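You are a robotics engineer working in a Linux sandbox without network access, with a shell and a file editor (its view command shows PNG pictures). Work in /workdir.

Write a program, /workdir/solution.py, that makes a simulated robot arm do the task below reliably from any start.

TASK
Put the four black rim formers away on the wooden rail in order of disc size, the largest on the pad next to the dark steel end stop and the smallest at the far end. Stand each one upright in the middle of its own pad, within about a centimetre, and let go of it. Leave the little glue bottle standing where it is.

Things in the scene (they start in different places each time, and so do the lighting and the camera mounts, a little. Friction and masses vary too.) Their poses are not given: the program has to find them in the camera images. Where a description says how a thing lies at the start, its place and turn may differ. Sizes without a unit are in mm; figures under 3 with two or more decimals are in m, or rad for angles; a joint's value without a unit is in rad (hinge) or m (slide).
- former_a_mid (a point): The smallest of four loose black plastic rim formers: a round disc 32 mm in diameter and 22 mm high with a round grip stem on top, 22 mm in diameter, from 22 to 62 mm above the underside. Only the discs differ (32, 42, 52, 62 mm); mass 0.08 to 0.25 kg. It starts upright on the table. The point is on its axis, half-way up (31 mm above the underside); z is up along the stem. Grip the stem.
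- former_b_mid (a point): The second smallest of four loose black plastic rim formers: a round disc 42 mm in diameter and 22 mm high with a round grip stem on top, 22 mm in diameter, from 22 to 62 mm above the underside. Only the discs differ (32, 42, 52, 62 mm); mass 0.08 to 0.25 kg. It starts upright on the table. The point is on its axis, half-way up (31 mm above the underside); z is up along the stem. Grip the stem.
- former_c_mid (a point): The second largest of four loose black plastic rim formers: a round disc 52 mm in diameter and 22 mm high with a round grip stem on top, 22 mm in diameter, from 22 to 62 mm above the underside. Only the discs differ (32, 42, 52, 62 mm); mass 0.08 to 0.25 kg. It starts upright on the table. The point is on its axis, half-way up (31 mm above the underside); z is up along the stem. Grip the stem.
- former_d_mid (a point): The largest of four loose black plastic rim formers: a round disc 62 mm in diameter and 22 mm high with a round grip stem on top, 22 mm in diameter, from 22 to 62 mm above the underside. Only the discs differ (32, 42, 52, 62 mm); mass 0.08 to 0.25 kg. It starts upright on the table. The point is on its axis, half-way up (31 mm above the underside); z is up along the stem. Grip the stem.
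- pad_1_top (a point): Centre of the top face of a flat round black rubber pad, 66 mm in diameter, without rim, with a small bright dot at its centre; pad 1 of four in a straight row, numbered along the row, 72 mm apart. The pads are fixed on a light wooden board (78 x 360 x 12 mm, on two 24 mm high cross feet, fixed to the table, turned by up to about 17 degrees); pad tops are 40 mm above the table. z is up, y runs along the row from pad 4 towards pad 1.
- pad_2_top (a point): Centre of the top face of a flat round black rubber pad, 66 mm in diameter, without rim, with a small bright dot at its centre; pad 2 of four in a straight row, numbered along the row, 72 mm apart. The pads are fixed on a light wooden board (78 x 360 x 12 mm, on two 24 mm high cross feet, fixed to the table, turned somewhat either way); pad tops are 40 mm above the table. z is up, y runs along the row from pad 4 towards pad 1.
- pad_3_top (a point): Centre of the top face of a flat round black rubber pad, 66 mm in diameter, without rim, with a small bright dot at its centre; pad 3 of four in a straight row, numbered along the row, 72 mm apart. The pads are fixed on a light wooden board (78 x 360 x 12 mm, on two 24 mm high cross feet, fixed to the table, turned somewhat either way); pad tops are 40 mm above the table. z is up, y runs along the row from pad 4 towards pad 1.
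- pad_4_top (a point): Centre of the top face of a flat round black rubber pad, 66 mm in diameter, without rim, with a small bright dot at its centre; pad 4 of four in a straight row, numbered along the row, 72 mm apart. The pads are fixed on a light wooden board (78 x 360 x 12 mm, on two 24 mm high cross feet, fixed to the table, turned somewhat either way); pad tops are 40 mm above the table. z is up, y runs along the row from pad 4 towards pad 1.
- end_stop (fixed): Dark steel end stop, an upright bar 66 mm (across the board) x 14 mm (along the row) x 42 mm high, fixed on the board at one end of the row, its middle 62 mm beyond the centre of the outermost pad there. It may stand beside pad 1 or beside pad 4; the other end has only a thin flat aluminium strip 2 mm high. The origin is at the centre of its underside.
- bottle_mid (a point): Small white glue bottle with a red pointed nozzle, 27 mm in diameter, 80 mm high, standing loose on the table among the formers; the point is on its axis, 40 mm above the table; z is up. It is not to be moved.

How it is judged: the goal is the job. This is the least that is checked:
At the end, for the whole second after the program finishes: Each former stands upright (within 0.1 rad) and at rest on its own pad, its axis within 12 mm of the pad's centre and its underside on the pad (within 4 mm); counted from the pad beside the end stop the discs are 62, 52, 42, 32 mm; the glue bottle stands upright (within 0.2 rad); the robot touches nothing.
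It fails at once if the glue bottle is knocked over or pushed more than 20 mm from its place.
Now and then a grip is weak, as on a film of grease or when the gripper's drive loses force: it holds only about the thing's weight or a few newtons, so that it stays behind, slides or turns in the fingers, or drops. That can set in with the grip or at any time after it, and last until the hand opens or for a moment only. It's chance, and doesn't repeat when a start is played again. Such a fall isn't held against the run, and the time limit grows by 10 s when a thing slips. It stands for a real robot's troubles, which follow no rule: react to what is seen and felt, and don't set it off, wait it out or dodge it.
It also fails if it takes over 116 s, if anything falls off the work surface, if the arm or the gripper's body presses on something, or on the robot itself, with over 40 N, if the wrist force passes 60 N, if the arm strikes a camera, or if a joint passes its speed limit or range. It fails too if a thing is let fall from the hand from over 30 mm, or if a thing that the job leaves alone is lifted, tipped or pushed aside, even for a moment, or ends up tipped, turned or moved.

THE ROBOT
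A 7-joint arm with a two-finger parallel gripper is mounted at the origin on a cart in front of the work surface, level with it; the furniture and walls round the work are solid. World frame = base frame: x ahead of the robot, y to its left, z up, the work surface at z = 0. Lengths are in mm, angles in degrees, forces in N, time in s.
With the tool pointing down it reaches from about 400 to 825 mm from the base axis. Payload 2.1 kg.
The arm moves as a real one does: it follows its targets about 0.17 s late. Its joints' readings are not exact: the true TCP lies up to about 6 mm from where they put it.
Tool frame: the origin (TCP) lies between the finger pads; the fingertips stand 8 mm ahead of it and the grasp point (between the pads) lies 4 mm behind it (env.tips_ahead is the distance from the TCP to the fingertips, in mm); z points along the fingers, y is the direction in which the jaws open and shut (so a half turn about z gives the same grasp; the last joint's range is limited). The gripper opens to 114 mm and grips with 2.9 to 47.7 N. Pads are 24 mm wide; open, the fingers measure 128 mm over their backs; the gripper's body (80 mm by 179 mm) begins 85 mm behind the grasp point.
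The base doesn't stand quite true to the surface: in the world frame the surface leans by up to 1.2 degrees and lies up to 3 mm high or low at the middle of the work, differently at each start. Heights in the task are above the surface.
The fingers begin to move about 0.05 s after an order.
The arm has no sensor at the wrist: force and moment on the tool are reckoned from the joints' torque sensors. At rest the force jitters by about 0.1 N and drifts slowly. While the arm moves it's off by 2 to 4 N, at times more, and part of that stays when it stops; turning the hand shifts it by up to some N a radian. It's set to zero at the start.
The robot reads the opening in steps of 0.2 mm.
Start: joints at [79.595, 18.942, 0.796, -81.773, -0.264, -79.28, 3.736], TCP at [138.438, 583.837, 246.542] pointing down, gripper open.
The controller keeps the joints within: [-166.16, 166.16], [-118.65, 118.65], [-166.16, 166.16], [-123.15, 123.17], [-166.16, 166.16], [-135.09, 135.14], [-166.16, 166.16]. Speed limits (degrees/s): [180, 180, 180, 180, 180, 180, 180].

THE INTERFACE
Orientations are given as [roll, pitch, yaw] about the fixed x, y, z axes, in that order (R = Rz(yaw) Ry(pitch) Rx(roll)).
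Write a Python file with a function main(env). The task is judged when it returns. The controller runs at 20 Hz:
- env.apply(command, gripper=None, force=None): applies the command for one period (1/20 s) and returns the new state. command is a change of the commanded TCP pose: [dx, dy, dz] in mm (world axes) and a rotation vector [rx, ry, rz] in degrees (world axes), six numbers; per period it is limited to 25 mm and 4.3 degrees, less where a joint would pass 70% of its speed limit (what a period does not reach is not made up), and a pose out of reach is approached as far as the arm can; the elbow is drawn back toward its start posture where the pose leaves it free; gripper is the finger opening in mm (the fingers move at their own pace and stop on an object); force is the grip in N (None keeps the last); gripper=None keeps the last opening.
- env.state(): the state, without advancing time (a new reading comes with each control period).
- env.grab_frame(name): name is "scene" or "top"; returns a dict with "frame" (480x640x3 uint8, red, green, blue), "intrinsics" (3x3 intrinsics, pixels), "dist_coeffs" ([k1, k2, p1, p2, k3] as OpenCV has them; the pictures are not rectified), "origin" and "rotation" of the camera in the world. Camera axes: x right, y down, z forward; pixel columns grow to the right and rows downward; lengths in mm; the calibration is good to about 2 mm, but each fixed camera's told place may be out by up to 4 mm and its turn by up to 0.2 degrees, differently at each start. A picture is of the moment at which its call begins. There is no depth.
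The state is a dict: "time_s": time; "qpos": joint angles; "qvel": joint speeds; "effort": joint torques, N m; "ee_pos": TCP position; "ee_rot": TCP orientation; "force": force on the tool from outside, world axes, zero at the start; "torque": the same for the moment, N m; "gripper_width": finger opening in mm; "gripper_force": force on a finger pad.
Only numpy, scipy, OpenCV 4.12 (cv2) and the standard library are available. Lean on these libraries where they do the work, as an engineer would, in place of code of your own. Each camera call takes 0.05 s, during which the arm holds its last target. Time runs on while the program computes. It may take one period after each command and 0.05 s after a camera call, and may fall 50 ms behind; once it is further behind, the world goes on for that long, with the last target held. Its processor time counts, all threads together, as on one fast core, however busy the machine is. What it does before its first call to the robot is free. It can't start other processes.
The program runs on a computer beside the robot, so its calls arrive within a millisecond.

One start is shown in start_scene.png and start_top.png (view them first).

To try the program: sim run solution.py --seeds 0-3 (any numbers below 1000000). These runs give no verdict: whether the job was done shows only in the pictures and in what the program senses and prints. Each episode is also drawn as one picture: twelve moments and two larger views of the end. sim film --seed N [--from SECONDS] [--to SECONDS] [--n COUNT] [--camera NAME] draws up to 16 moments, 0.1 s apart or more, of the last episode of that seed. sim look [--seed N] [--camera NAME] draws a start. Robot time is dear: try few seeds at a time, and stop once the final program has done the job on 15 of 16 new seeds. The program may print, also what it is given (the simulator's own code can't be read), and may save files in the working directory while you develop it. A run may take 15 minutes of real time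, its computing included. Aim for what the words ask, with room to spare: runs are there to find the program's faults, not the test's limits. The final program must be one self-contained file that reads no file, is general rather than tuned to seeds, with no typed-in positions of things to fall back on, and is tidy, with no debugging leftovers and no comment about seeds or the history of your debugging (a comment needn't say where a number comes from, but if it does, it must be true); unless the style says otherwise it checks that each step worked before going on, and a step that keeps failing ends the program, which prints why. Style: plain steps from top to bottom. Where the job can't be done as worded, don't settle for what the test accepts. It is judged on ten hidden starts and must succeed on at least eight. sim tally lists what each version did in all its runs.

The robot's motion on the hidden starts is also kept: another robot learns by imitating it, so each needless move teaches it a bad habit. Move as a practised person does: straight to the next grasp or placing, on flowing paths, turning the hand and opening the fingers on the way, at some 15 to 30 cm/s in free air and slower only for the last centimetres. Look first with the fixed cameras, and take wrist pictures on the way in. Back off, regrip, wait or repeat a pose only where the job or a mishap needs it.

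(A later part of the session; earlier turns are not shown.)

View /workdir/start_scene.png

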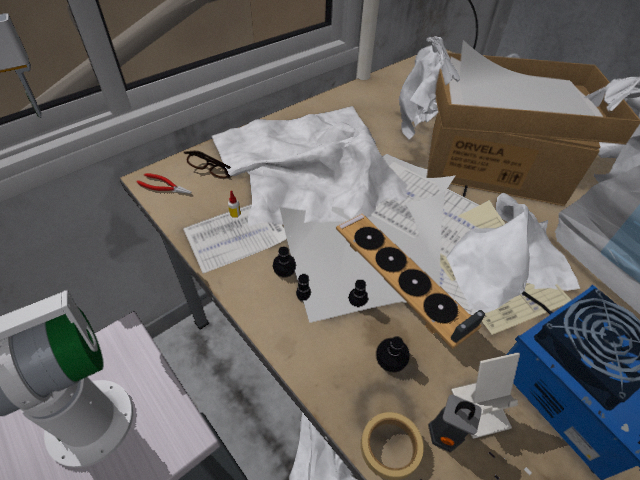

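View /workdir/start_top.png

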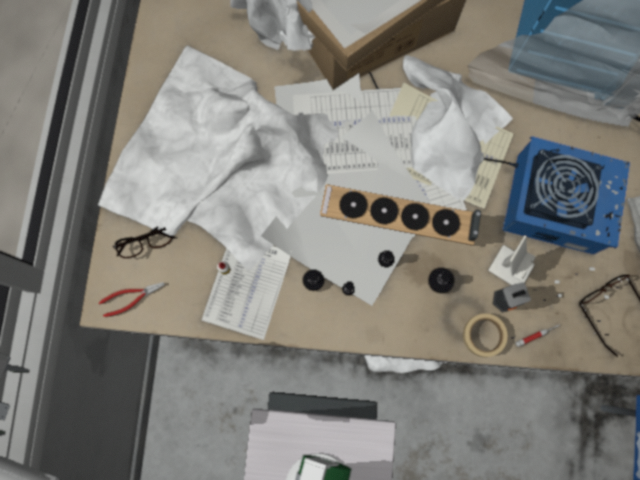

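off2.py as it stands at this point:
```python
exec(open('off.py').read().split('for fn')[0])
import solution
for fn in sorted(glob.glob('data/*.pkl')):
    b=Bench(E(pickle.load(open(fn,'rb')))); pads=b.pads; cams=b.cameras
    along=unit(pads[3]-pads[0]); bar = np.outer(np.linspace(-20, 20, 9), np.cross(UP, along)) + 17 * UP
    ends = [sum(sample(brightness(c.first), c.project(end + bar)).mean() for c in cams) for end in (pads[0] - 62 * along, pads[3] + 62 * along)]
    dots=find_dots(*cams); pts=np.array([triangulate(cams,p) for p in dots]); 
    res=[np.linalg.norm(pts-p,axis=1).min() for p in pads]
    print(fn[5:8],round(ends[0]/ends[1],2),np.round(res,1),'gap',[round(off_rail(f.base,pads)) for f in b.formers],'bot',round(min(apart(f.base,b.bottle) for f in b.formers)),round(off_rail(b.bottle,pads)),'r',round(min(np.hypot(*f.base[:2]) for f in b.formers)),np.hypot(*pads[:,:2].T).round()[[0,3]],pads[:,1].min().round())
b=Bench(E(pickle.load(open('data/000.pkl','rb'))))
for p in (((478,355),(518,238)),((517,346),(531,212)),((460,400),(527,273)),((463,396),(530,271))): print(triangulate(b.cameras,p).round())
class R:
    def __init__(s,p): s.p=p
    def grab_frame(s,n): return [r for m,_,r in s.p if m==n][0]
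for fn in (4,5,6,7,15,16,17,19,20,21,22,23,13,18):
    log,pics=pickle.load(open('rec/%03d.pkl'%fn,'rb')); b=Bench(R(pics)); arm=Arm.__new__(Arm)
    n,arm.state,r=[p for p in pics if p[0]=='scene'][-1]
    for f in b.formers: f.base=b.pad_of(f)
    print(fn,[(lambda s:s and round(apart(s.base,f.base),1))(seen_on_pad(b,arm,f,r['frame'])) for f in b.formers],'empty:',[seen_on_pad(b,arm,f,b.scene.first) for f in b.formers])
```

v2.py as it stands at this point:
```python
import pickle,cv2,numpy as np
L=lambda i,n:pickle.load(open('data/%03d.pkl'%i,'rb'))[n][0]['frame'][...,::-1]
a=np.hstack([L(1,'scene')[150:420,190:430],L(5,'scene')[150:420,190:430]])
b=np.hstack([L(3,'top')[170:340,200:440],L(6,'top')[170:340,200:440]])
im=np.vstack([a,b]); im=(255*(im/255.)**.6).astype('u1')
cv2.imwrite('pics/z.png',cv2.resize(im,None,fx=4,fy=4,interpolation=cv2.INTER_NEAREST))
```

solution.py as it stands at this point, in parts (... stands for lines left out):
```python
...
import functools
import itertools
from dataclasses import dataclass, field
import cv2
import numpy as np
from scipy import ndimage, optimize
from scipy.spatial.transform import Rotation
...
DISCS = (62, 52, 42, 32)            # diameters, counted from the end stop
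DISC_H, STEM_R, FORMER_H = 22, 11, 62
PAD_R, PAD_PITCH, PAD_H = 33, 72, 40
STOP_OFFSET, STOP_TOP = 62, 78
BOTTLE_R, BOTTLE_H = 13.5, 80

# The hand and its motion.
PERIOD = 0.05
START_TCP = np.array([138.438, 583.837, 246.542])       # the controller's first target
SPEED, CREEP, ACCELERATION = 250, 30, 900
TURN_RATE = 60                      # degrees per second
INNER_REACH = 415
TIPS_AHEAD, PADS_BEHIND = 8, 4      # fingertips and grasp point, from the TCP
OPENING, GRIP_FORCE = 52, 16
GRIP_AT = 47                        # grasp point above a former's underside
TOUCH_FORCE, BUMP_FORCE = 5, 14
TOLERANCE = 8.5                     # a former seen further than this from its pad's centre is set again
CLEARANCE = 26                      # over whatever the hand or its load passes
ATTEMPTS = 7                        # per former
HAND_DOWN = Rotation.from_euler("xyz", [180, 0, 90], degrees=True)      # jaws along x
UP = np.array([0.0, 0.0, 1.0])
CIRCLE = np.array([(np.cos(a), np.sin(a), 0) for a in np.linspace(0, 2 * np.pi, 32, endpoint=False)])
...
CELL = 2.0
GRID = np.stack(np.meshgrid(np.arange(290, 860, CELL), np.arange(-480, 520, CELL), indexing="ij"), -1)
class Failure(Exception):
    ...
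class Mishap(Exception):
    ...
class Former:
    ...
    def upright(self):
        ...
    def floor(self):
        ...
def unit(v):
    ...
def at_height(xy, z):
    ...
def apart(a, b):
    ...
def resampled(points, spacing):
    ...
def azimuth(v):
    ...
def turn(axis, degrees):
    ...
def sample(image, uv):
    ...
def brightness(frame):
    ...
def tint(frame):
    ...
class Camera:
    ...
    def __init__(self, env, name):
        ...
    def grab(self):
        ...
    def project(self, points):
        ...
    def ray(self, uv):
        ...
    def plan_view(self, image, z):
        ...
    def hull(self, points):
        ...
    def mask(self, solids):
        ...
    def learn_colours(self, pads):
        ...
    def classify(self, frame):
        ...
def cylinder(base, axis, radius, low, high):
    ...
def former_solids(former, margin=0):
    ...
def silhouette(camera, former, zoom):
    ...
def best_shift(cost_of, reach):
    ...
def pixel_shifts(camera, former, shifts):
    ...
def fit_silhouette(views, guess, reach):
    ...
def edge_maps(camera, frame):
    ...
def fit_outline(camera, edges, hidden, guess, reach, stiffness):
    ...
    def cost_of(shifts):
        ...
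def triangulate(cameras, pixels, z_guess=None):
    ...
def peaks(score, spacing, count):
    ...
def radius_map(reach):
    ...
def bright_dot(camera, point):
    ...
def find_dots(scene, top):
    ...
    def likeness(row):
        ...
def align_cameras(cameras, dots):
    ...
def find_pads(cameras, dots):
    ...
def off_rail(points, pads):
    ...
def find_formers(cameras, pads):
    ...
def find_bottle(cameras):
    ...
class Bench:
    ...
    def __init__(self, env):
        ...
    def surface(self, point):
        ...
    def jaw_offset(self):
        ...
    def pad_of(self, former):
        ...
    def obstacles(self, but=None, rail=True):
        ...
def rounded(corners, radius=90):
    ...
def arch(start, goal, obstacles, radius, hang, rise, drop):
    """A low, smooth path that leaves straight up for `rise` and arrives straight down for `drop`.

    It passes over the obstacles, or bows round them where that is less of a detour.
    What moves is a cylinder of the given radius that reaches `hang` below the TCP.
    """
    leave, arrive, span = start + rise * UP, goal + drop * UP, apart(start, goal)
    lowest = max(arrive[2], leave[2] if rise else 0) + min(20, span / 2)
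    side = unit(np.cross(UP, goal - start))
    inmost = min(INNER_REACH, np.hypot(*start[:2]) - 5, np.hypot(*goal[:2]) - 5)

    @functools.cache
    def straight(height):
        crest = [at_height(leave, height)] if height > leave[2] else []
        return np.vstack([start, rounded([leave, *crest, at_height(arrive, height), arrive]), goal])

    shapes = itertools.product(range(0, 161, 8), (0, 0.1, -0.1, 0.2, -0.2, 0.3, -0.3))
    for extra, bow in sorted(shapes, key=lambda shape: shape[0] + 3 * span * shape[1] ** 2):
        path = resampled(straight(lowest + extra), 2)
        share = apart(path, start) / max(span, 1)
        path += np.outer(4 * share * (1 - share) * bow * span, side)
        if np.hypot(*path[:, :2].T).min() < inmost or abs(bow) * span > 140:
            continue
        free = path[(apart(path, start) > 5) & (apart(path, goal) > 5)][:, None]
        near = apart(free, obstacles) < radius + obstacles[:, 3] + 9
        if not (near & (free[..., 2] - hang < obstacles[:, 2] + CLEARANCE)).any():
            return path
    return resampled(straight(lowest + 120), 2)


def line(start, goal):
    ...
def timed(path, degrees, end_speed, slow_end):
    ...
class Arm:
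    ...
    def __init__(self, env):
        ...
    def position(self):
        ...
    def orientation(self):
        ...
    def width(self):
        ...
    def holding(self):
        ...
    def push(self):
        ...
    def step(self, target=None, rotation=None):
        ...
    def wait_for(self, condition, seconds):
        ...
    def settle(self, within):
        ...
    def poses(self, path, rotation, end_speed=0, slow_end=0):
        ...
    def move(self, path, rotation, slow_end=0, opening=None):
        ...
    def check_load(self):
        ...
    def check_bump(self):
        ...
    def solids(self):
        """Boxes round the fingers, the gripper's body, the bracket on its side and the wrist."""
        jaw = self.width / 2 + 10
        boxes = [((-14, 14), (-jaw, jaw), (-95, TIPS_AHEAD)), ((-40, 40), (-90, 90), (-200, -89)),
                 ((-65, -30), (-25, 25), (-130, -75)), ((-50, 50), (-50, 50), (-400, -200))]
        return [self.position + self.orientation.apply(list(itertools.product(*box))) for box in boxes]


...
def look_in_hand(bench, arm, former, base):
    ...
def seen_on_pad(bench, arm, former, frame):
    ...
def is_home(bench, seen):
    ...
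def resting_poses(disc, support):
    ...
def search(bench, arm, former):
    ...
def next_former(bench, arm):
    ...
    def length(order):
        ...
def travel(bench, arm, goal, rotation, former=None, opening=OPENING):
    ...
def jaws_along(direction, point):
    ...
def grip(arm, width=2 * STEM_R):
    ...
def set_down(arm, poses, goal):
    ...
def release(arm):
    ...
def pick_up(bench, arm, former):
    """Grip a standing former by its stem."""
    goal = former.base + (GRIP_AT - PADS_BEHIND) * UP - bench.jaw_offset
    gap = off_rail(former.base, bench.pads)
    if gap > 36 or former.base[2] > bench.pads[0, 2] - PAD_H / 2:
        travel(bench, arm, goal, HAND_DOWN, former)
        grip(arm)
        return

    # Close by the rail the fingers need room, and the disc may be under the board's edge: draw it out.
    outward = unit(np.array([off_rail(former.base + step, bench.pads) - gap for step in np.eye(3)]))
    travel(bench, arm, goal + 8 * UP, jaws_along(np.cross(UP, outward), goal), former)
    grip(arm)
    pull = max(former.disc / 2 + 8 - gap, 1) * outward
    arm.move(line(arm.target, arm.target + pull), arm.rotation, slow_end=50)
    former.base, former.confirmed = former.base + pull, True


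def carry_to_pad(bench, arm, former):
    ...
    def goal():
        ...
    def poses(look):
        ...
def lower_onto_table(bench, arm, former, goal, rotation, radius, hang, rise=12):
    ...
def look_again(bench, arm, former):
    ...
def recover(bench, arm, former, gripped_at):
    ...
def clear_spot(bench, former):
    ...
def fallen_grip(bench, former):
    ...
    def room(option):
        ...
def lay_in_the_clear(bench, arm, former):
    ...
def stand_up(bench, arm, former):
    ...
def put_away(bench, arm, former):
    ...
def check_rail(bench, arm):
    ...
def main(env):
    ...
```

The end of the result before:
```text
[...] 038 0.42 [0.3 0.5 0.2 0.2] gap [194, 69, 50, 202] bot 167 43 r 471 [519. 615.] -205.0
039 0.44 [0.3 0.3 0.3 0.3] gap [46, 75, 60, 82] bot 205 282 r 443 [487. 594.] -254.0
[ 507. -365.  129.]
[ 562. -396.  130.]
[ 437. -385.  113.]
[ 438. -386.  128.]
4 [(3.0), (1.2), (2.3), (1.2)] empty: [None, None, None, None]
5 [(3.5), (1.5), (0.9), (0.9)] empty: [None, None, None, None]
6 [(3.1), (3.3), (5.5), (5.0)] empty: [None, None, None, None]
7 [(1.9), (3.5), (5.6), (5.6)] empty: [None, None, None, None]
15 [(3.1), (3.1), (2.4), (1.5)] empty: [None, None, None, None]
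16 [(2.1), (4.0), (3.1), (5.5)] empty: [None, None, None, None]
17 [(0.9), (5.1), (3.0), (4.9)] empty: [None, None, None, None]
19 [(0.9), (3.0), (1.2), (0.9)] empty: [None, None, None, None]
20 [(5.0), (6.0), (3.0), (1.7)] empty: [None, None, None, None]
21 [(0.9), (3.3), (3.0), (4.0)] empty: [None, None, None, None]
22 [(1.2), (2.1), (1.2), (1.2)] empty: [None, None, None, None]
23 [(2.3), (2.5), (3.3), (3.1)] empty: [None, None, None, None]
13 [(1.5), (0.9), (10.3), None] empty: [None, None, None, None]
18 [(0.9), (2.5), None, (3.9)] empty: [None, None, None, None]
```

```bash
cd /workdir; cat > g2.py <<'E'
import pickle
exec(open('off.py').read().split('for fn')[0])
log,pics,o0,o1,pads,F=pickle.load(open('proto.pkl','rb'))
b=Bench(E(pickle.load(open('data/000.pkl','rb')))); ims=[]
for k in (1,12):
  for c,j in zip(b.cameras,(2,3)):
    s=pics[k][1]; p=s['ee_pos']; u,v=c.project(p+100*UP).astype(int); Z=7; w=64
    im=cv2.resize(pics[k][j][v-w:v+w,u-w:u+w,::-1],None,fx=Z,fy=Z,interpolation=cv2.INTER_CUBIC)
    for box,col in ((((-90,90),(-25,25),(89,170)),(0,255,0)),(((-14,14),(-55,-25),(85,120)),(0,0,255))):
        pts=np.array(list(itertools.product(*box)),float); uv=((c.project(p+pts)-[u-w,v-w]+.5)*Z).astype(int).tolist()
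        for a,d in itertools.combinations(range(8),2):
            if (pts[a]!=pts[d]).sum()==1: cv2.line(im,uv[a],uv[d],col)
    ims.append(im)
cv2.imwrite('pics/z.png',np.vstack([np.hstack(ims[:2]),np.hstack(ims[2:])]))
E
python3 g2.py
```

View /workdir/pics/z.png

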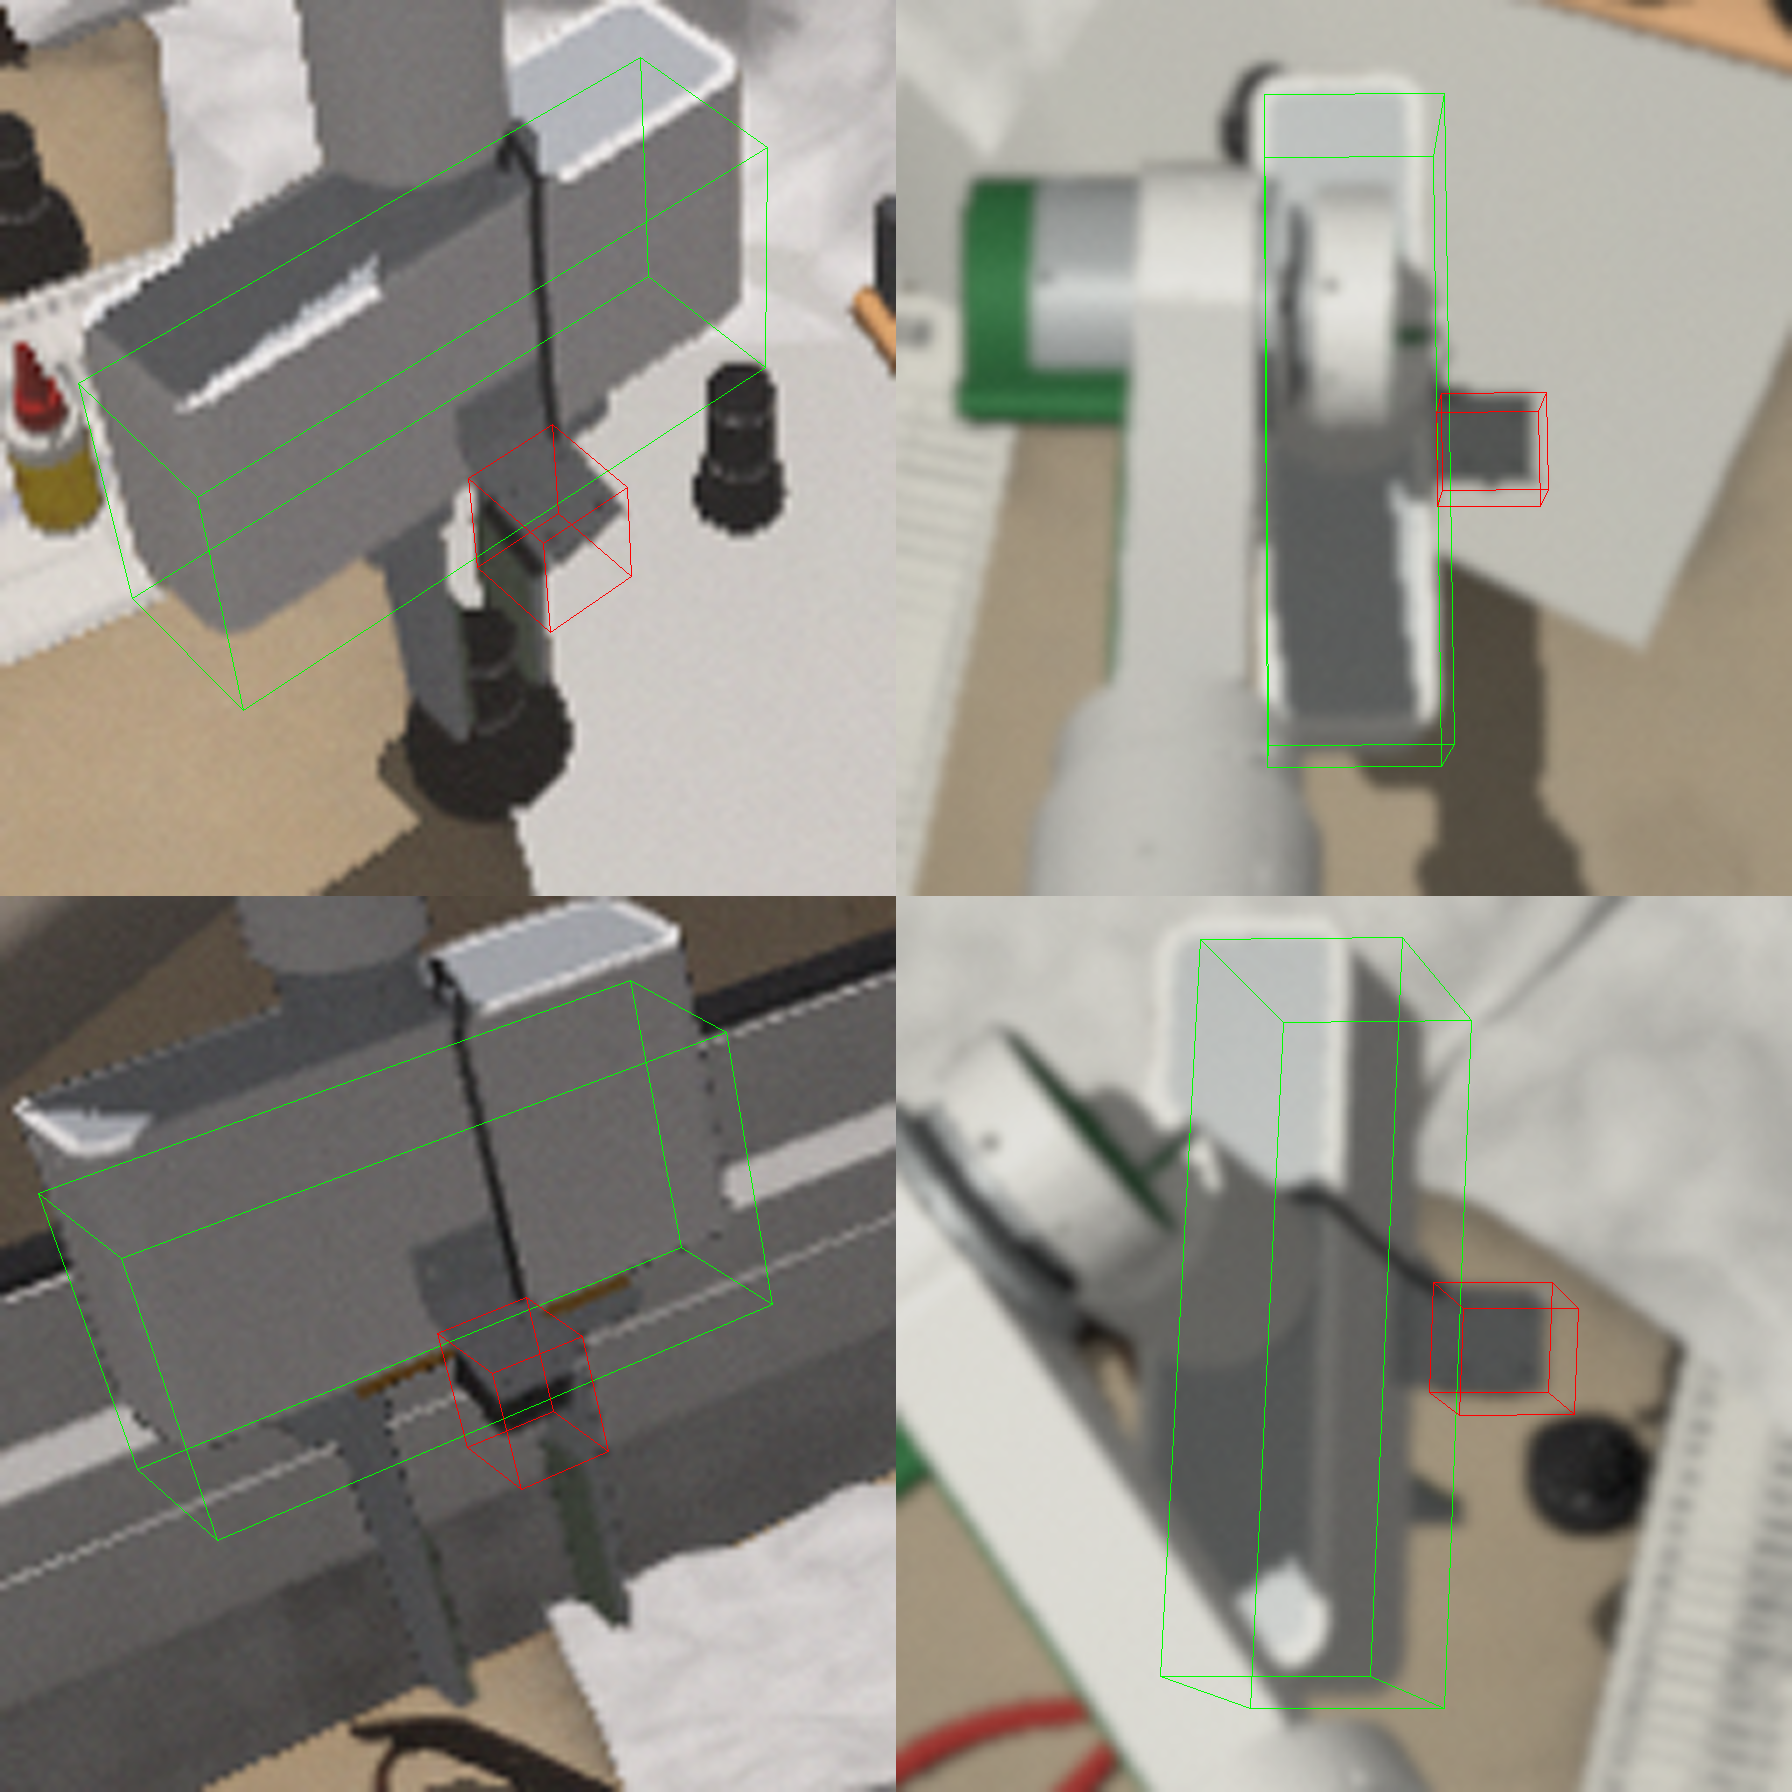

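```bash
cd /workdir; python3 - <<'E'
s=open('/workdir/solution.py').read()
def rep(a,b):
    global s
    assert s.count(a)==1,(a,s.count(a)); s=s.replace(a,b)
rep("((-40, 40), (-90, 90), (-200, -89)),\n                 ((-65, -30), (-25, 25), (-130, -75))","((-32, 32), (-92, 92), (-200, -92)),\n                 ((-60, -25), (-20, 20), (-130, -85))")
rep("INNER_REACH = 415\n","INNER_REACH, OUTER_REACH, SIDE_REACH = 415, 750, 250    # paths keep within these, unless their ends do not\n")
rep("    inmost = min(INNER_REACH, np.hypot(*start[:2]) - 5, np.hypot(*goal[:2]) - 5)\n",'''
    def strays(path):
        reach, sideways = np.hypot(*path[:, :2].T), abs(path[:, 1])
        return (reach.min() < min(INNER_REACH, *reach[[0, -1]]) - 5
                or reach.max() > max(OUTER_REACH, *reach[[0, -1]]) + 5
                or sideways.max() > max(SIDE_REACH, *sideways[[0, -1]]) + 5)
''')
rep("if np.hypot(*path[:, :2].T).min() < inmost or abs(bow) * span > 140:","if strays(path):")
a=s.index("    gap = off_rail(former.base, bench.pads)\n"); b=s.index("    grip(arm)\n    pull")
s=s[:a]+'''    on_table = former.base[2] < bench.pads[0, 2] - PAD_H / 2
    gap = off_rail(former.base, bench.pads) if on_table else np.inf
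    if gap < 52:
        goal += 7 * UP      # keeps the fingertips above the board
    if gap > 34:
        travel(bench, arm, goal, HAND_DOWN, former)
        grip(arm)
        return

    # Right by the rail the fingers need room, and the disc may be under the board's edge: draw it out.
    outward = unit(np.array([off_rail(former.base + step, bench.pads) - gap for step in np.eye(3)]))
    travel(bench, arm, goal, jaws_along(np.cross(UP, outward), goal), former)
'''+s[b:]
open('/workdir/solution.py','w').write(s)
E
python3 -m pyflakes solution.py; awk 'length>120' solution.py; sed -n '1,75p;420,2000p' solution.py | head -c 29000
```

```text
"""Put four rim formers away on the rail's pads, the largest next to the end stop.

Lengths are in mm, forces in N, times in s. The steps are in main() at the end.
"""
import functools
import itertools
from dataclasses import dataclass, field

import cv2
import numpy as np
from scipy import ndimage, optimize
from scipy.spatial.transform import Rotation

# The things, as the task describes them.
DISCS = (62, 52, 42, 32)            # diameters, counted from the end stop
DISC_H, STEM_R, FORMER_H = 22, 11, 62
PAD_R, PAD_PITCH, PAD_H = 33, 72, 40
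STOP_OFFSET, STOP_TOP = 62, 78
BOTTLE_R, BOTTLE_H = 13.5, 80

# The hand and its motion.
PERIOD = 0.05
START_TCP = np.array([138.438, 583.837, 246.542])       # the controller's first target
SPEED, CREEP, ACCELERATION = 250, 30, 900
TURN_RATE = 60                      # degrees per second
INNER_REACH, OUTER_REACH, SIDE_REACH = 415, 750, 250    # paths keep within these, unless their ends do not
TIPS_AHEAD, PADS_BEHIND = 8, 4      # fingertips and grasp point, from the TCP
OPENING, GRIP_FORCE = 52, 16
GRIP_AT = 47                        # grasp point above a former's underside
TOUCH_FORCE, BUMP_FORCE = 5, 14
TOLERANCE = 8.5                     # a former seen further than this from its pad's centre is set again
CLEARANCE = 26                      # over whatever the hand or its load passes
ATTEMPTS = 7                        # per former
HAND_DOWN = Rotation.from_euler("xyz", [180, 0, 90], degrees=True)      # jaws along x

UP = np.array([0.0, 0.0, 1.0])
CIRCLE = np.array([(np.cos(a), np.sin(a), 0) for a in np.linspace(0, 2 * np.pi, 32, endpoint=False)])

# The part of the work surface that is searched, as a grid seen from above.
CELL = 2.0
GRID = np.stack(np.meshgrid(np.arange(290, 860, CELL), np.arange(-480, 520, CELL), indexing="ij"), -1)


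class Failure(Exception):
    """The job cannot go on."""


class Mishap(Exception):
    """A step went wrong in a way that a new look and a new try may mend."""


@dataclass(eq=False)
class Former:
    disc: int
    base: np.ndarray                # centre of the underside
    axis: np.ndarray = field(default_factory=UP.copy)
    size_costs: np.ndarray = None   # how badly each of DISCS fits what has been seen of it
    confirmed: bool = False         # no look at it in the hand is due any more
    placed: bool = False
    attempts: int = 0

    @property
    def upright(self):
        return self.axis[2] > 0.9

    @property
    def floor(self):
        """Height of what a lying former rests on."""
        return self.base[2] + DISC_H * self.axis[2] - self.disc / 2 * np.hypot(*self.axis[:2])


def unit(v):
    return v / max(np.linalg.norm(v), 1e-9)



        # The surface is a slightly leaning plane under the pads (seen well) and the formers (seen less well).
        points = np.vstack([self.pads - PAD_H * UP, [f.base for f in self.formers]])
        weights = np.array([1.0] * 4 + [0.4] * 4)
        self.middle = points[:, :2].mean(0)
        rows = np.c_[points[:, :2] - self.middle, np.ones(8)] * weights[:, None]
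        self.plane = np.linalg.lstsq(np.vstack([rows, 80 * np.eye(3)[:2]]),
                                     np.r_[points[:, 2] * weights, 0, 0], rcond=None)[0]
        for former in self.formers:
            former.base = self.surface(former.base)

    def surface(self, point):
        """The point of the work surface under a point."""
        return at_height(point, self.plane @ np.append(point[:2] - self.middle, 1))

    @property
    def jaw_offset(self):
        return np.array([sum(self.jaw_offsets) / (len(self.jaw_offsets) + 0.3), 0, 0])

    def pad_of(self, former):
        return self.pads[DISCS.index(former.disc)]

    def obstacles(self, but=None, rail=True):
        """Upright cylinders round everything but one former, as rows of x, y, top and radius."""
        step = unit(self.pads[3] - self.pads[0]) * STOP_OFFSET
        rows = [[*pad, 45] for pad in (*self.pads, self.pads[3] + step) if rail]
        rows.append([*(self.pads[0] - step + (STOP_TOP - PAD_H) * UP), 20])
        rows += [[*(self.pads[0] - step + np.cross(step, UP) * side + (STOP_TOP - PAD_H) * UP), 15]
                 for side in (-0.4, 0.4)]
        rows.append([*(self.bottle + (BOTTLE_H + 10) * UP), BOTTLE_R + 14])
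        for f in self.formers:
            if f is not but and f.upright:
                rows += [[*(f.base + DISC_H * UP), f.disc / 2], [*(f.base + FORMER_H * UP), STEM_R + 7]]
            elif f is not but:
                rows.append([*(f.base + 25 * f.axis + f.disc / 2 * UP), 42])
        return np.array(rows)


# ---------------------------------------------------------------- motion

def rounded(corners, radius=90):
    """A polyline through corners that are rounded off."""
    points = [corners[0]]
    for i in range(1, len(corners) - 1):
        before, corner, after = corners[i - 1:i + 2]
        back = min(radius, np.linalg.norm(points[-1] - corner))
        ahead = min(radius, np.linalg.norm(after - corner) * (0.5 if i == 1 and len(corners) > 3 else 1))
        t = np.linspace(0, 1, 30)[:, None]
        points.extend(corner + (1 - t) ** 2 * back * unit(before - corner) + t ** 2 * ahead * unit(after - corner))
    return np.array(points + [corners[-1]])


def arch(start, goal, obstacles, radius, hang, rise, drop):
    """A low, smooth path that leaves straight up for `rise` and arrives straight down for `drop`.

    It passes over the obstacles, or bows round them where that is less of a detour.
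    What moves is a cylinder of the given radius that reaches `hang` below the TCP.
    """
    leave, arrive, span = start + rise * UP, goal + drop * UP, apart(start, goal)
    lowest = max(arrive[2], leave[2] if rise else 0) + min(20, span / 2)
    side = unit(np.cross(UP, goal - start))

    def strays(path):
        reach, sideways = np.hypot(*path[:, :2].T), abs(path[:, 1])
        return (reach.min() < min(INNER_REACH, *reach[[0, -1]]) - 5
                or reach.max() > max(OUTER_REACH, *reach[[0, -1]]) + 5
                or sideways.max() > max(SIDE_REACH, *sideways[[0, -1]]) + 5)

    @functools.cache
    def straight(height):
        crest = [at_height(leave, height)] if height > leave[2] else []
        return np.vstack([start, rounded([leave, *crest, at_height(arrive, height), arrive]), goal])

    shapes = itertools.product(range(0, 161, 8), (0, 0.1, -0.1, 0.2, -0.2, 0.3, -0.3))
    for extra, bow in sorted(shapes, key=lambda shape: shape[0] + 3 * span * shape[1] ** 2):
        path = resampled(straight(lowest + extra), 2)
        share = apart(path, start) / max(span, 1)
        path += np.outer(4 * share * (1 - share) * bow * span, side)
        if strays(path):
            continue
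        free = path[(apart(path, start) > 5) & (apart(path, goal) > 5)][:, None]
        near = apart(free, obstacles) < radius + obstacles[:, 3] + 9
        if not (near & (free[..., 2] - hang < obstacles[:, 2] + CLEARANCE)).any():
            return path
    return resampled(straight(lowest + 120), 2)


def line(start, goal):
    return resampled(np.array([start, goal]), 2)


def timed(path, degrees, end_speed, slow_end):
    """One TCP target per period along a path, and the share of the time at each."""
    lengths = np.maximum(np.linalg.norm(np.diff(path, axis=0), axis=1), 1e-6)
    tangents = np.diff(path, axis=0) / lengths[:, None]
    bend = np.linalg.norm(np.diff(tangents, axis=0), axis=1) / lengths[1:]
    limit = np.where(np.cumsum(lengths[:0:-1])[::-1] < slow_end, 2 * CREEP, SPEED)
    speed = np.r_[0, np.minimum(limit, np.sqrt(1.5 * ACCELERATION / (bend + 1e-6))), end_speed]
    for i in range(len(lengths)):
        speed[i + 1] = min(speed[i + 1], np.sqrt(speed[i] ** 2 + 2 * ACCELERATION * lengths[i]))
    for i in reversed(range(len(lengths))):
        speed[i] = min(speed[i], np.sqrt(speed[i + 1] ** 2 + 2 * ACCELERATION * lengths[i]))
    times = np.r_[0, np.cumsum(2 * lengths / (speed[:-1] + speed[1:]))]
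    count = int(max(times[-1], 1.5 * degrees / TURN_RATE / 0.85) / PERIOD) + 1
    share = np.arange(1, count + 1) / count
    return np.stack([np.interp(share * times[-1], times, path[:, i]) for i in range(3)], 1), share


class Arm:
    """The commanded pose, and the moves that are made by changing it."""

    def __init__(self, env):
        self.env, self.state = env, env.state()
        self.forces = [self.state["force"]] * 12
        self.target, self.rotation = START_TCP, self.orientation
        self.opening = None         # as commanded; 0 while gripping
        self.grip_width = 0

    @property
    def position(self):
        return np.array(self.state["ee_pos"])

    @property
    def orientation(self):
        return Rotation.from_euler("xyz", self.state["ee_rot"], degrees=True)

    @property
    def width(self):
        return self.state["gripper_width"]

    @property
    def holding(self):
        return self.opening == 0 and abs(self.width - self.grip_width) < 4

    @property
    def push(self):
        """Force on the tool, above what it was a little earlier."""
        return self.forces[-1] - np.median(self.forces[-12:-3], axis=0)

    def step(self, target=None, rotation=None):
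        move = np.zeros(3) if target is None else target - self.target
        move *= min(1, 24 / max(np.linalg.norm(move), 1e-9))
        rotation = self.rotation if rotation is None else rotation
        command = np.r_[move, (rotation * self.rotation.inv()).as_rotvec(degrees=True)]
        self.state = self.env.apply(command, gripper=self.opening, force=GRIP_FORCE)
        self.target, self.rotation = self.target + move, rotation
        self.forces.append(self.state["force"])

    def wait_for(self, condition, seconds):
        for _ in range(round(seconds / PERIOD)):
            if condition():
                return True
            self.step()
        return condition()

    def settle(self, within):
        """Wait for the arm to catch up with its target; if it cannot, take its place as the target."""
        if not self.wait_for(lambda: np.linalg.norm(self.position - self.target) < within, 0.6):
            self.target = self.position

    def poses(self, path, rotation, end_speed=0, slow_end=0):
        """The pose for each period along a path. The hand has finished turning before the path ends."""
        first = self.rotation
        swing = (rotation * first.inv()).as_rotvec()
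        targets, share = timed(path, np.degrees(np.linalg.norm(swing)), end_speed, slow_end)
        share = np.minimum(share / 0.85, 1)
        return zip(targets, Rotation.from_rotvec(np.outer(share ** 2 * (3 - 2 * share), swing)) * first)

    def move(self, path, rotation, slow_end=0, opening=None):
        """Follow a path to its end, unless the hand meets something or loses its load.

        An opening is set on the way; the fingers narrow only once they have left the start behind.
        """
        for pose in self.poses(path, rotation, slow_end=slow_end):
            if opening and (opening > self.width or np.linalg.norm(self.position - path[0]) > 35):
                self.opening = opening
            self.step(*pose)
            self.check_load()
            self.check_bump()

    def check_load(self):
        if self.opening == 0 and not self.holding:
            raise Mishap("it slipped out of the fingers")

    def check_bump(self):
        if min(np.linalg.norm(self.push), np.linalg.norm(self.forces[-1])) > BUMP_FORCE:
            retreat = self.position + 4 * unit(self.push)
            for _ in range(10):
                self.step(retreat)
            raise Mishap("the hand bumped into something")

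    def solids(self):
        """Boxes round the fingers, the gripper's body, the bracket on its side and the wrist."""
        jaw = self.width / 2 + 10
        boxes = [((-14, 14), (-jaw, jaw), (-95, TIPS_AHEAD)), ((-32, 32), (-92, 92), (-200, -92)),
                 ((-60, -25), (-20, 20), (-130, -85)), ((-50, 50), (-50, 50), (-400, -200))]
        return [self.position + self.orientation.apply(list(itertools.product(*box))) for box in boxes]


# ---------------------------------------------------------------- later looks

def look_in_hand(bench, arm, former, base):
    """See the held disc clear of cloth and paper: confirm its size, and learn where the jaws really are."""
    edges, hidden = edge_maps(bench.scene, bench.scene.grab()), bench.scene.mask(arm.solids())
    left = [f for f in bench.formers if not f.placed]
    sizes = [DISCS.index(f.disc) for f in left]
    fits = {DISCS[i]: fit_outline(bench.scene, edges, hidden, Former(DISCS[i], base), (12, 0, 12), 1e-3)
            for i in sizes}
    matches = np.array([match for _, match in fits.values()])
    if matches.max() > 0.6 and matches.min() > 0:
        former.confirmed = True
        former.size_costs[sizes] += 0.3 * (matches.max() - matches)
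        _, chosen = optimize.linear_sum_assignment([f.size_costs[sizes] for f in left])
        for f, i in zip(left, chosen):
            f.disc = DISCS[sizes[i]]
    shift, match = fits[former.disc]
    if match > 0.5 and shift[2] > -8:
        bench.jaw_offsets.append(base[0] + shift[0] - arm.position[0])


def seen_on_pad(bench, arm, former, frame):
    """The former as the scene picture shows it standing on its pad, or None if it does not."""
    camera, pad = bench.scene, bench.pad_of(former)
    hand = camera.mask(arm.solids())
    black = camera.mask([s for f in bench.formers if f is not former for s in former_solids(f, 3)]
                        + [p + (PAD_R + 3) * CIRCLE for p in bench.pads])
    shift, match = fit_outline(camera, edge_maps(camera, frame), np.maximum(hand, black),
                               Former(former.disc, pad), (18, 18, 0), 3e-4)
    seen = Former(former.disc, pad + shift)
    stem, disc = [camera.mask([solid]) * (1 - hand) for solid in former_solids(seen, -3)]
    dark, white = camera.classify(frame)
    gaps = ((1 - dark) * stem).sum() / max(stem.sum(), 1) + ((1 - dark - white) * disc).sum() / max(disc.sum(), 1)
    return seen if match > 0.4 and gaps < 0.15 else None


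def is_home(bench, seen):
    return seen is not None and seen.upright and apart(seen.base, bench.pad_of(seen)) < TOLERANCE


def resting_poses(disc, support):
    """The ways a former can rest over a point: standing, on its disc's rim, or on rim and stem."""
    yield Former(disc, support)
    sag = np.arctan((disc / 2 - STEM_R) / (FORMER_H - DISC_H))
    for tilt, heading in itertools.product((0, sag), CIRCLE[::2]):
        axis = np.cos(tilt) * heading - np.sin(tilt) * UP
        yield Former(disc, support + disc / 2 * np.cos(tilt) * UP - DISC_H * axis, axis)


def search(bench, arm, former):
    """Find a former among the black shapes that are new in both pictures. Returns None if it is not seen."""
    views, news = [], []
    for camera, frame in [(c, c.grab()) for c in bench.cameras]:
        dark, white = camera.classify(frame)
        known = camera.mask(arm.solids() + [s for f in bench.formers if f is not former for s in former_solids(f, 4)])
        new = dark * (1 - np.maximum(known, cv2.dilate(camera.clutter, np.ones((3, 3)))))
        views.append((camera, (1 - dark - new, 1 - dark - 0.6 * white - new, new)))
        news.append(new)

    # On the rail it is black on black from above, so there only the scene camera can suggest places.
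    rail = off_rail(GRID, bench.pads) < 5
    spots = []
    for height, score in (
            (0, np.minimum(*[c.plan_view(new, 24) for c, new in zip(bench.cameras, news)]) * ~rail),
            (PAD_H, sum(bench.scene.plan_view(news[0], PAD_H + z) for z in (15, 35, 55)) / 2 * rail)):
        score = cv2.GaussianBlur(score, None, 4)
        spots += [bench.surface(GRID[cell]) + height * UP for cell in peaks(score, 40, 2) if score[cell] > 0.2]
    fits = [fit_silhouette(views, guess, (22, 22, 3)) for spot in spots for guess in resting_poses(former.disc, spot)]
    found, cost = min(fits, key=lambda fit: fit[1], default=(None, 0))
    if cost > -0.05:
        return None
    if found.upright:
        return found
    middle = found.base + 22 * found.axis
    axes = [turn(UP, degrees).apply(found.axis) for degrees in range(-16, 17, 4)]
    return min((fit_silhouette(views, Former(found.disc, middle - 22 * axis, axis), (6, 6, 0)) for axis in axes),
               key=lambda fit: fit[1])[0]


# ---------------------------------------------------------------- picking and placing

def next_former(bench, arm):
    """The first of the shortest round through those left. Any on the rail come first, fallen ones last."""
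    left = [f for f in bench.formers if not f.placed]
    left = [f for f in left if off_rail(f.base, bench.pads) < 0] or [f for f in left if f.upright] or left

    def length(order):
        stops = [arm.target] + [point for f in order for point in (f.base, bench.pad_of(f))]
        return sum(apart(a, b) for a, b in zip(stops, stops[1:]))

    return min(itertools.permutations(left), key=length)[0]


def travel(bench, arm, goal, rotation, former=None, opening=OPENING):
    """Take the empty hand to a goal, opening it on the way; if a former is given, down round it.

    A former that has been dropped is approached straight from above, and slowly.
    """
    if apart(arm.position, goal) < 10 and (former is None or former.upright):
        arm.move(line(arm.target, goal), rotation, opening=opening)
        return
    careful = 60 if former and former.attempts > 1 else 0
    rise = np.clip(bench.pads[0, 2] + FORMER_H + TIPS_AHEAD - arm.target[2], 0, 30)
    drop = max(careful, 30) if former else 0
    path = arch(arm.target, goal, bench.obstacles(former), opening / 2 + 10, TIPS_AHEAD, rise, drop)
    arm.move(path, rotation, slow_end=careful, opening=opening)


def jaws_along(direction, point):
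    """The downward hand with its jaws along a direction, turned so that the last joint stays in range."""
    bearing = azimuth(point)
    return turn(UP, (azimuth(direction) - bearing + 120) % 180 - 120 + bearing) * HAND_DOWN


def grip(arm, width=2 * STEM_R):
    """Close the fingers as the arm settles, and check that they stop at the expected width."""
    arm.settle(8)
    arm.opening, widths = 0, []
    while len(widths) < 4 or widths[-2] - widths[-1] > 0.5:
        arm.step()
        arm.check_bump()
        widths.append(arm.width)
    arm.grip_width = arm.width
    if abs(arm.width - width) > 0.15 * width + 1:
        raise Mishap(f"the fingers closed to {arm.width:.0f} mm instead of {width} mm")


def set_down(arm, poses, goal):
    """Follow poses that end just above a goal, then creep down until the load is felt to rest.

    A former that has slid in the fingers touches early, and one in a weak grip late.
    """
    creep = ((arm.target - CREEP * PERIOD * UP, None) for _ in range(round(32 / CREEP / PERIOD)))
    for pose in itertools.chain(poses, creep):
        sinking = pose[0][2] < arm.target[2]
        arm.step(*pose)
        arm.check_load()
        if sinking and arm.push[2] > TOUCH_FORCE and apart(arm.position, goal()) < 12 \
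                and arm.position[2] < goal()[2] + 28:
            arm.step(at_height(arm.target, arm.position[2] + 1))
            return
        arm.check_bump()
    raise Mishap("it found nothing to rest on")


def release(arm):
    arm.opening = arm.grip_width + OPENING - 2 * STEM_R
    if not arm.wait_for(lambda: arm.width > arm.grip_width + 7, 1):
        raise Failure("the fingers do not open")


def pick_up(bench, arm, former):
    """Grip a standing former by its stem."""
    goal = former.base + (GRIP_AT - PADS_BEHIND) * UP - bench.jaw_offset
    on_table = former.base[2] < bench.pads[0, 2] - PAD_H / 2
    gap = off_rail(former.base, bench.pads) if on_table else np.inf
    if gap < 52:
        goal += 7 * UP      # keeps the fingertips above the board
    if gap > 34:
        travel(bench, arm, goal, HAND_DOWN, former)
        grip(arm)
        return

    # Right by the rail the fingers need room, and the disc may be under the board's edge: draw it out.
    outward = unit(np.array([off_rail(former.base + step, bench.pads) - gap for step in np.eye(3)]))
    travel(bench, arm, goal, jaws_along(np.cross(UP, outward), goal), former)
    grip(arm)
    pull = max(former.disc / 2 + 8 - gap, 1) * outward
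    arm.move(line(arm.target, arm.target + pull), arm.rotation, slow_end=50)
    former.base, former.confirmed = former.base + pull, True


def carry_to_pad(bench, arm, former):
    """Carry a gripped former to its pad and set it down. A look at it while lifting corrects the way."""
    start, held = arm.position, np.clip(former.base - arm.position, [0, -3, -FORMER_H], [0, 3, 0])

    def goal():
        return bench.pad_of(former) - held - bench.jaw_offset

    def poses(look):
        disc, planned, correction = former.disc, goal(), np.zeros(3)
        path = arch(arm.target, planned + 6 * UP, bench.obstacles(former), disc / 2, -held[2], 12, 12)
        for target, rotation in arm.poses(path, HAND_DOWN, end_speed=CREEP):
            if look and arm.position[2] > start[2] + 28:
                look = False
                look_in_hand(bench, arm, former, arm.position + held + bench.jaw_offset)
                if former.disc != disc:
                    yield from poses(look=False)
                    return
            correction += 0.25 * (goal() - planned - correction)
            yield target + correction, rotation

    set_down(arm, poses(look=not former.confirmed), goal)


def lower_onto_table(bench, arm, former, goal, rotation, radius, hang, rise=12):
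    path = arch(arm.target, goal + 10 * UP, bench.obstacles(former), radius, hang, rise, 12)
    set_down(arm, arm.poses(path, rotation, end_speed=CREEP), lambda: goal)


# ---------------------------------------------------------------- after a mishap

def look_again(bench, arm, former):
    """Swing the hand out of the cameras' way, and find a former that has gone astray."""
    for bearing in (min(azimuth(arm.target) + 35, 75), 78):
        aside = turn(UP, bearing).apply([500, 0, 230])
        travel(bench, arm, aside, HAND_DOWN)
        arm.settle(3)
        found = seen_on_pad(bench, arm, former, bench.scene.grab()) or search(bench, arm, former)
        if found:
            former.base, former.axis, former.placed = found.base, found.axis, is_home(bench, found)
            return
    raise Failure(f"the {former.disc} mm former is nowhere to be seen")


def recover(bench, arm, former, gripped_at):
    """Leave the hand empty and the former's place known."""
    if gripped_at is not None and arm.holding:
        lower_onto_table(bench, arm, former, gripped_at, HAND_DOWN, former.disc / 2, GRIP_AT)
        gripped_at = None
    arm.opening = min(max(arm.width, 2 * STEM_R) + 20, 110)
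    # One that slid out while the hand was still right above it has stayed behind: grip it again at once.
    stayed = (gripped_at is not None and former.attempts < 3 and apart(arm.position, gripped_at) < 8
              and arm.position[2] < gripped_at[2] + 45)
    if stayed:
        arm.step(at_height(gripped_at, arm.position[2] + 5))
    arm.wait_for(lambda: arm.width > arm.opening - 10, 0.5)
    if not stayed:
        look_again(bench, arm, former)


def clear_spot(bench, former):
    """The nearest point of the table with room for the hand to lean to either side, and the hand's heading."""
    obstacles, spots = bench.obstacles(former), []
    for bearing, reach in itertools.product(range(-20, 33, 4), range(440, 701, 10)):
        heading = turn(UP, bearing)
        rel = heading.inv().apply(obstacles[:, :3])[:, :2] - [reach, 0]
        room = ((abs(rel) - [90, 150]).max(1) - obstacles[:, 3]).min()
        spot = heading.apply([reach, 0, 0])
        if -170 < spot[1] < 270:        # the middle of the work surface
            spots.append((min(room, 20), -apart(spot, former.base), spot, heading))
    room, _, spot, heading = max(spots, key=lambda s: s[:2])
    if room < 0:
        raise Failure(f"there is no room to stand the {former.disc} mm former up")
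    return bench.surface(spot), heading * HAND_DOWN


def fallen_grip(bench, former):
    """A grip from above that leaves room for the fingers: by the stem if possible, else by the disc or the ends.

    Returns the grasp point's distance from the underside, the width, the opening and the direction of the jaws.
    """
    heading = unit(former.axis * [1, 1, 0])
    across = np.cross(UP, heading)
    holds = [(GRIP_AT, 2 * STEM_R, across), (DISC_H / 2, former.disc, across), (FORMER_H / 2, FORMER_H, heading)]
    things = bench.obstacles(former, rail=False)

    def room(option):
        along, width, opening, jaws = option
        fingers = np.array([former.base + along * former.axis + side * out * jaws + wide * np.cross(UP, jaws)
                            for side in (-1, 1) for out in (width / 2, opening / 2 + 8) for wide in (-12, 0, 12)])
        gaps = [(apart(fingers[:, None], things) - things[:, 3]).min()]
        if former.floor < bench.pads[0, 2] - PAD_H / 2:
            gaps.append(off_rail(fingers, bench.pads).min())
        return min(*gaps, 5)

    return max([(along, width, width + gap, jaws) for along, width, jaws in holds for gap in (30, 18)], key=room)


def lay_in_the_clear(bench, arm, former):
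    """Move a fallen former to a clear spot. Returns whether the fingers stand round its stem."""
    along, width, opening, jaws = fallen_grip(bench, former)
    rotation = jaws_along(jaws, former.base)
    over = former.base + along * former.axis - PADS_BEHIND * UP - bench.jaw_offset
    floor, height = former.floor, former.base[2] - former.floor
    travel(bench, arm, over + 12 * UP, rotation, former, opening)

    # Creep a little further than needed: if the fingertips meet the floor, its true height is known.
    while arm.position[2] > over[2] - 3 and arm.target[2] > over[2] - 12 and arm.push[2] < TOUCH_FORCE:
        arm.step(arm.target - CREEP * PERIOD * UP)
    if arm.push[2] >= TOUCH_FORCE:
        floor = arm.position[2] - TIPS_AHEAD
    arm.step(at_height(over, max(arm.position[2] + 3, floor + TIPS_AHEAD + 5)))
    arm.settle(2)
    grip(arm, width)

    (spot, heading), hang = clear_spot(bench, former), arm.position[2] - floor
    lower_onto_table(bench, arm, former, spot + hang * UP, heading, 55, hang, rise=50)
    release(arm)
    former.axis = (heading * rotation.inv()).apply(former.axis)
    former.base = at_height(arm.position + bench.jaw_offset - along * former.axis, arm.position[2] - hang + height)
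    return width == 2 * STEM_R


def stand_up(bench, arm, former):
    """Regrip a lying former with the hand leaning over the stem's end, and swing it upright."""
    floor, hinge = former.floor, np.cross(former.axis, UP)
    swing = np.degrees(np.arccos(former.axis[2]))
    leaning = turn(hinge, -swing / 2) * arm.rotation
    stem = former.base + GRIP_AT * former.axis - bench.jaw_offset
    stem[2] = max(stem[2], floor + 21)      # the corners of slanting fingers reach 17 mm down
    over = stem + leaning.apply(PADS_BEHIND * UP)
    arm.move(line(arm.target, over + 9 * UP), arm.rotation)
    arm.move(line(arm.target, over + 7 * UP), leaning)
    arm.move(line(arm.target, over), leaning, slow_end=7)
    grip(arm)

    held = turn(hinge, swing).apply(former.base - bench.jaw_offset - arm.position)
    arm.move(line(arm.target, at_height(arm.target, floor + 55)), leaning)
    arm.move(line(arm.target, at_height(arm.target, floor + 75)), turn(hinge, swing) * leaning)
    goal = at_height(arm.target, floor - held[2])
    set_down(arm, arm.poses(line(arm.target, goal + 12 * UP), arm.rotation, end_speed=CREEP), lambda: goal)
    release(arm)
    former.base, former.axis = arm.position + held + bench.jaw_offset, UP
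    arm.move(line(arm.target, arm.target + 50 * UP), arm.rotation)


# ---------------------------------------------------------------- the job

def put_away(bench, arm, former):
    """One try at taking a standing former to its pad, or at standing a fallen one up."""
    former.attempts += 1
    if former.attempts > ATTEMPTS:
        raise Failure(f"the {former.disc} mm former is not on its pad after {ATTEMPTS} tries")
    gripped_at = None
    try:
        if former.upright:
            pick_up(bench, arm, former)
            gripped_at = arm.position
            carry_to_pad(bench, arm, former)
            release(arm)
            former.base, former.placed = bench.pad_of(former), True
        else:
            if lay_in_the_clear(bench, arm, former):
                stand_up(bench, arm, former)
            look_again(bench, arm, former)
    except Mishap as mishap:
        print(f"{former.disc} mm former: {mishap}")
        recover(bench, arm, former, gripped_at)


def check_rail(bench, arm):
    """Lift the hand clear and look at the row; a former that is not right is looked for afresh."""
    arm.move(line(arm.target, at_height(arm.target, max(arm.target[2], bench.pads[0, 2] + 160))), HAND_DOWN)
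    arm.settle(3)
    frame = be
```

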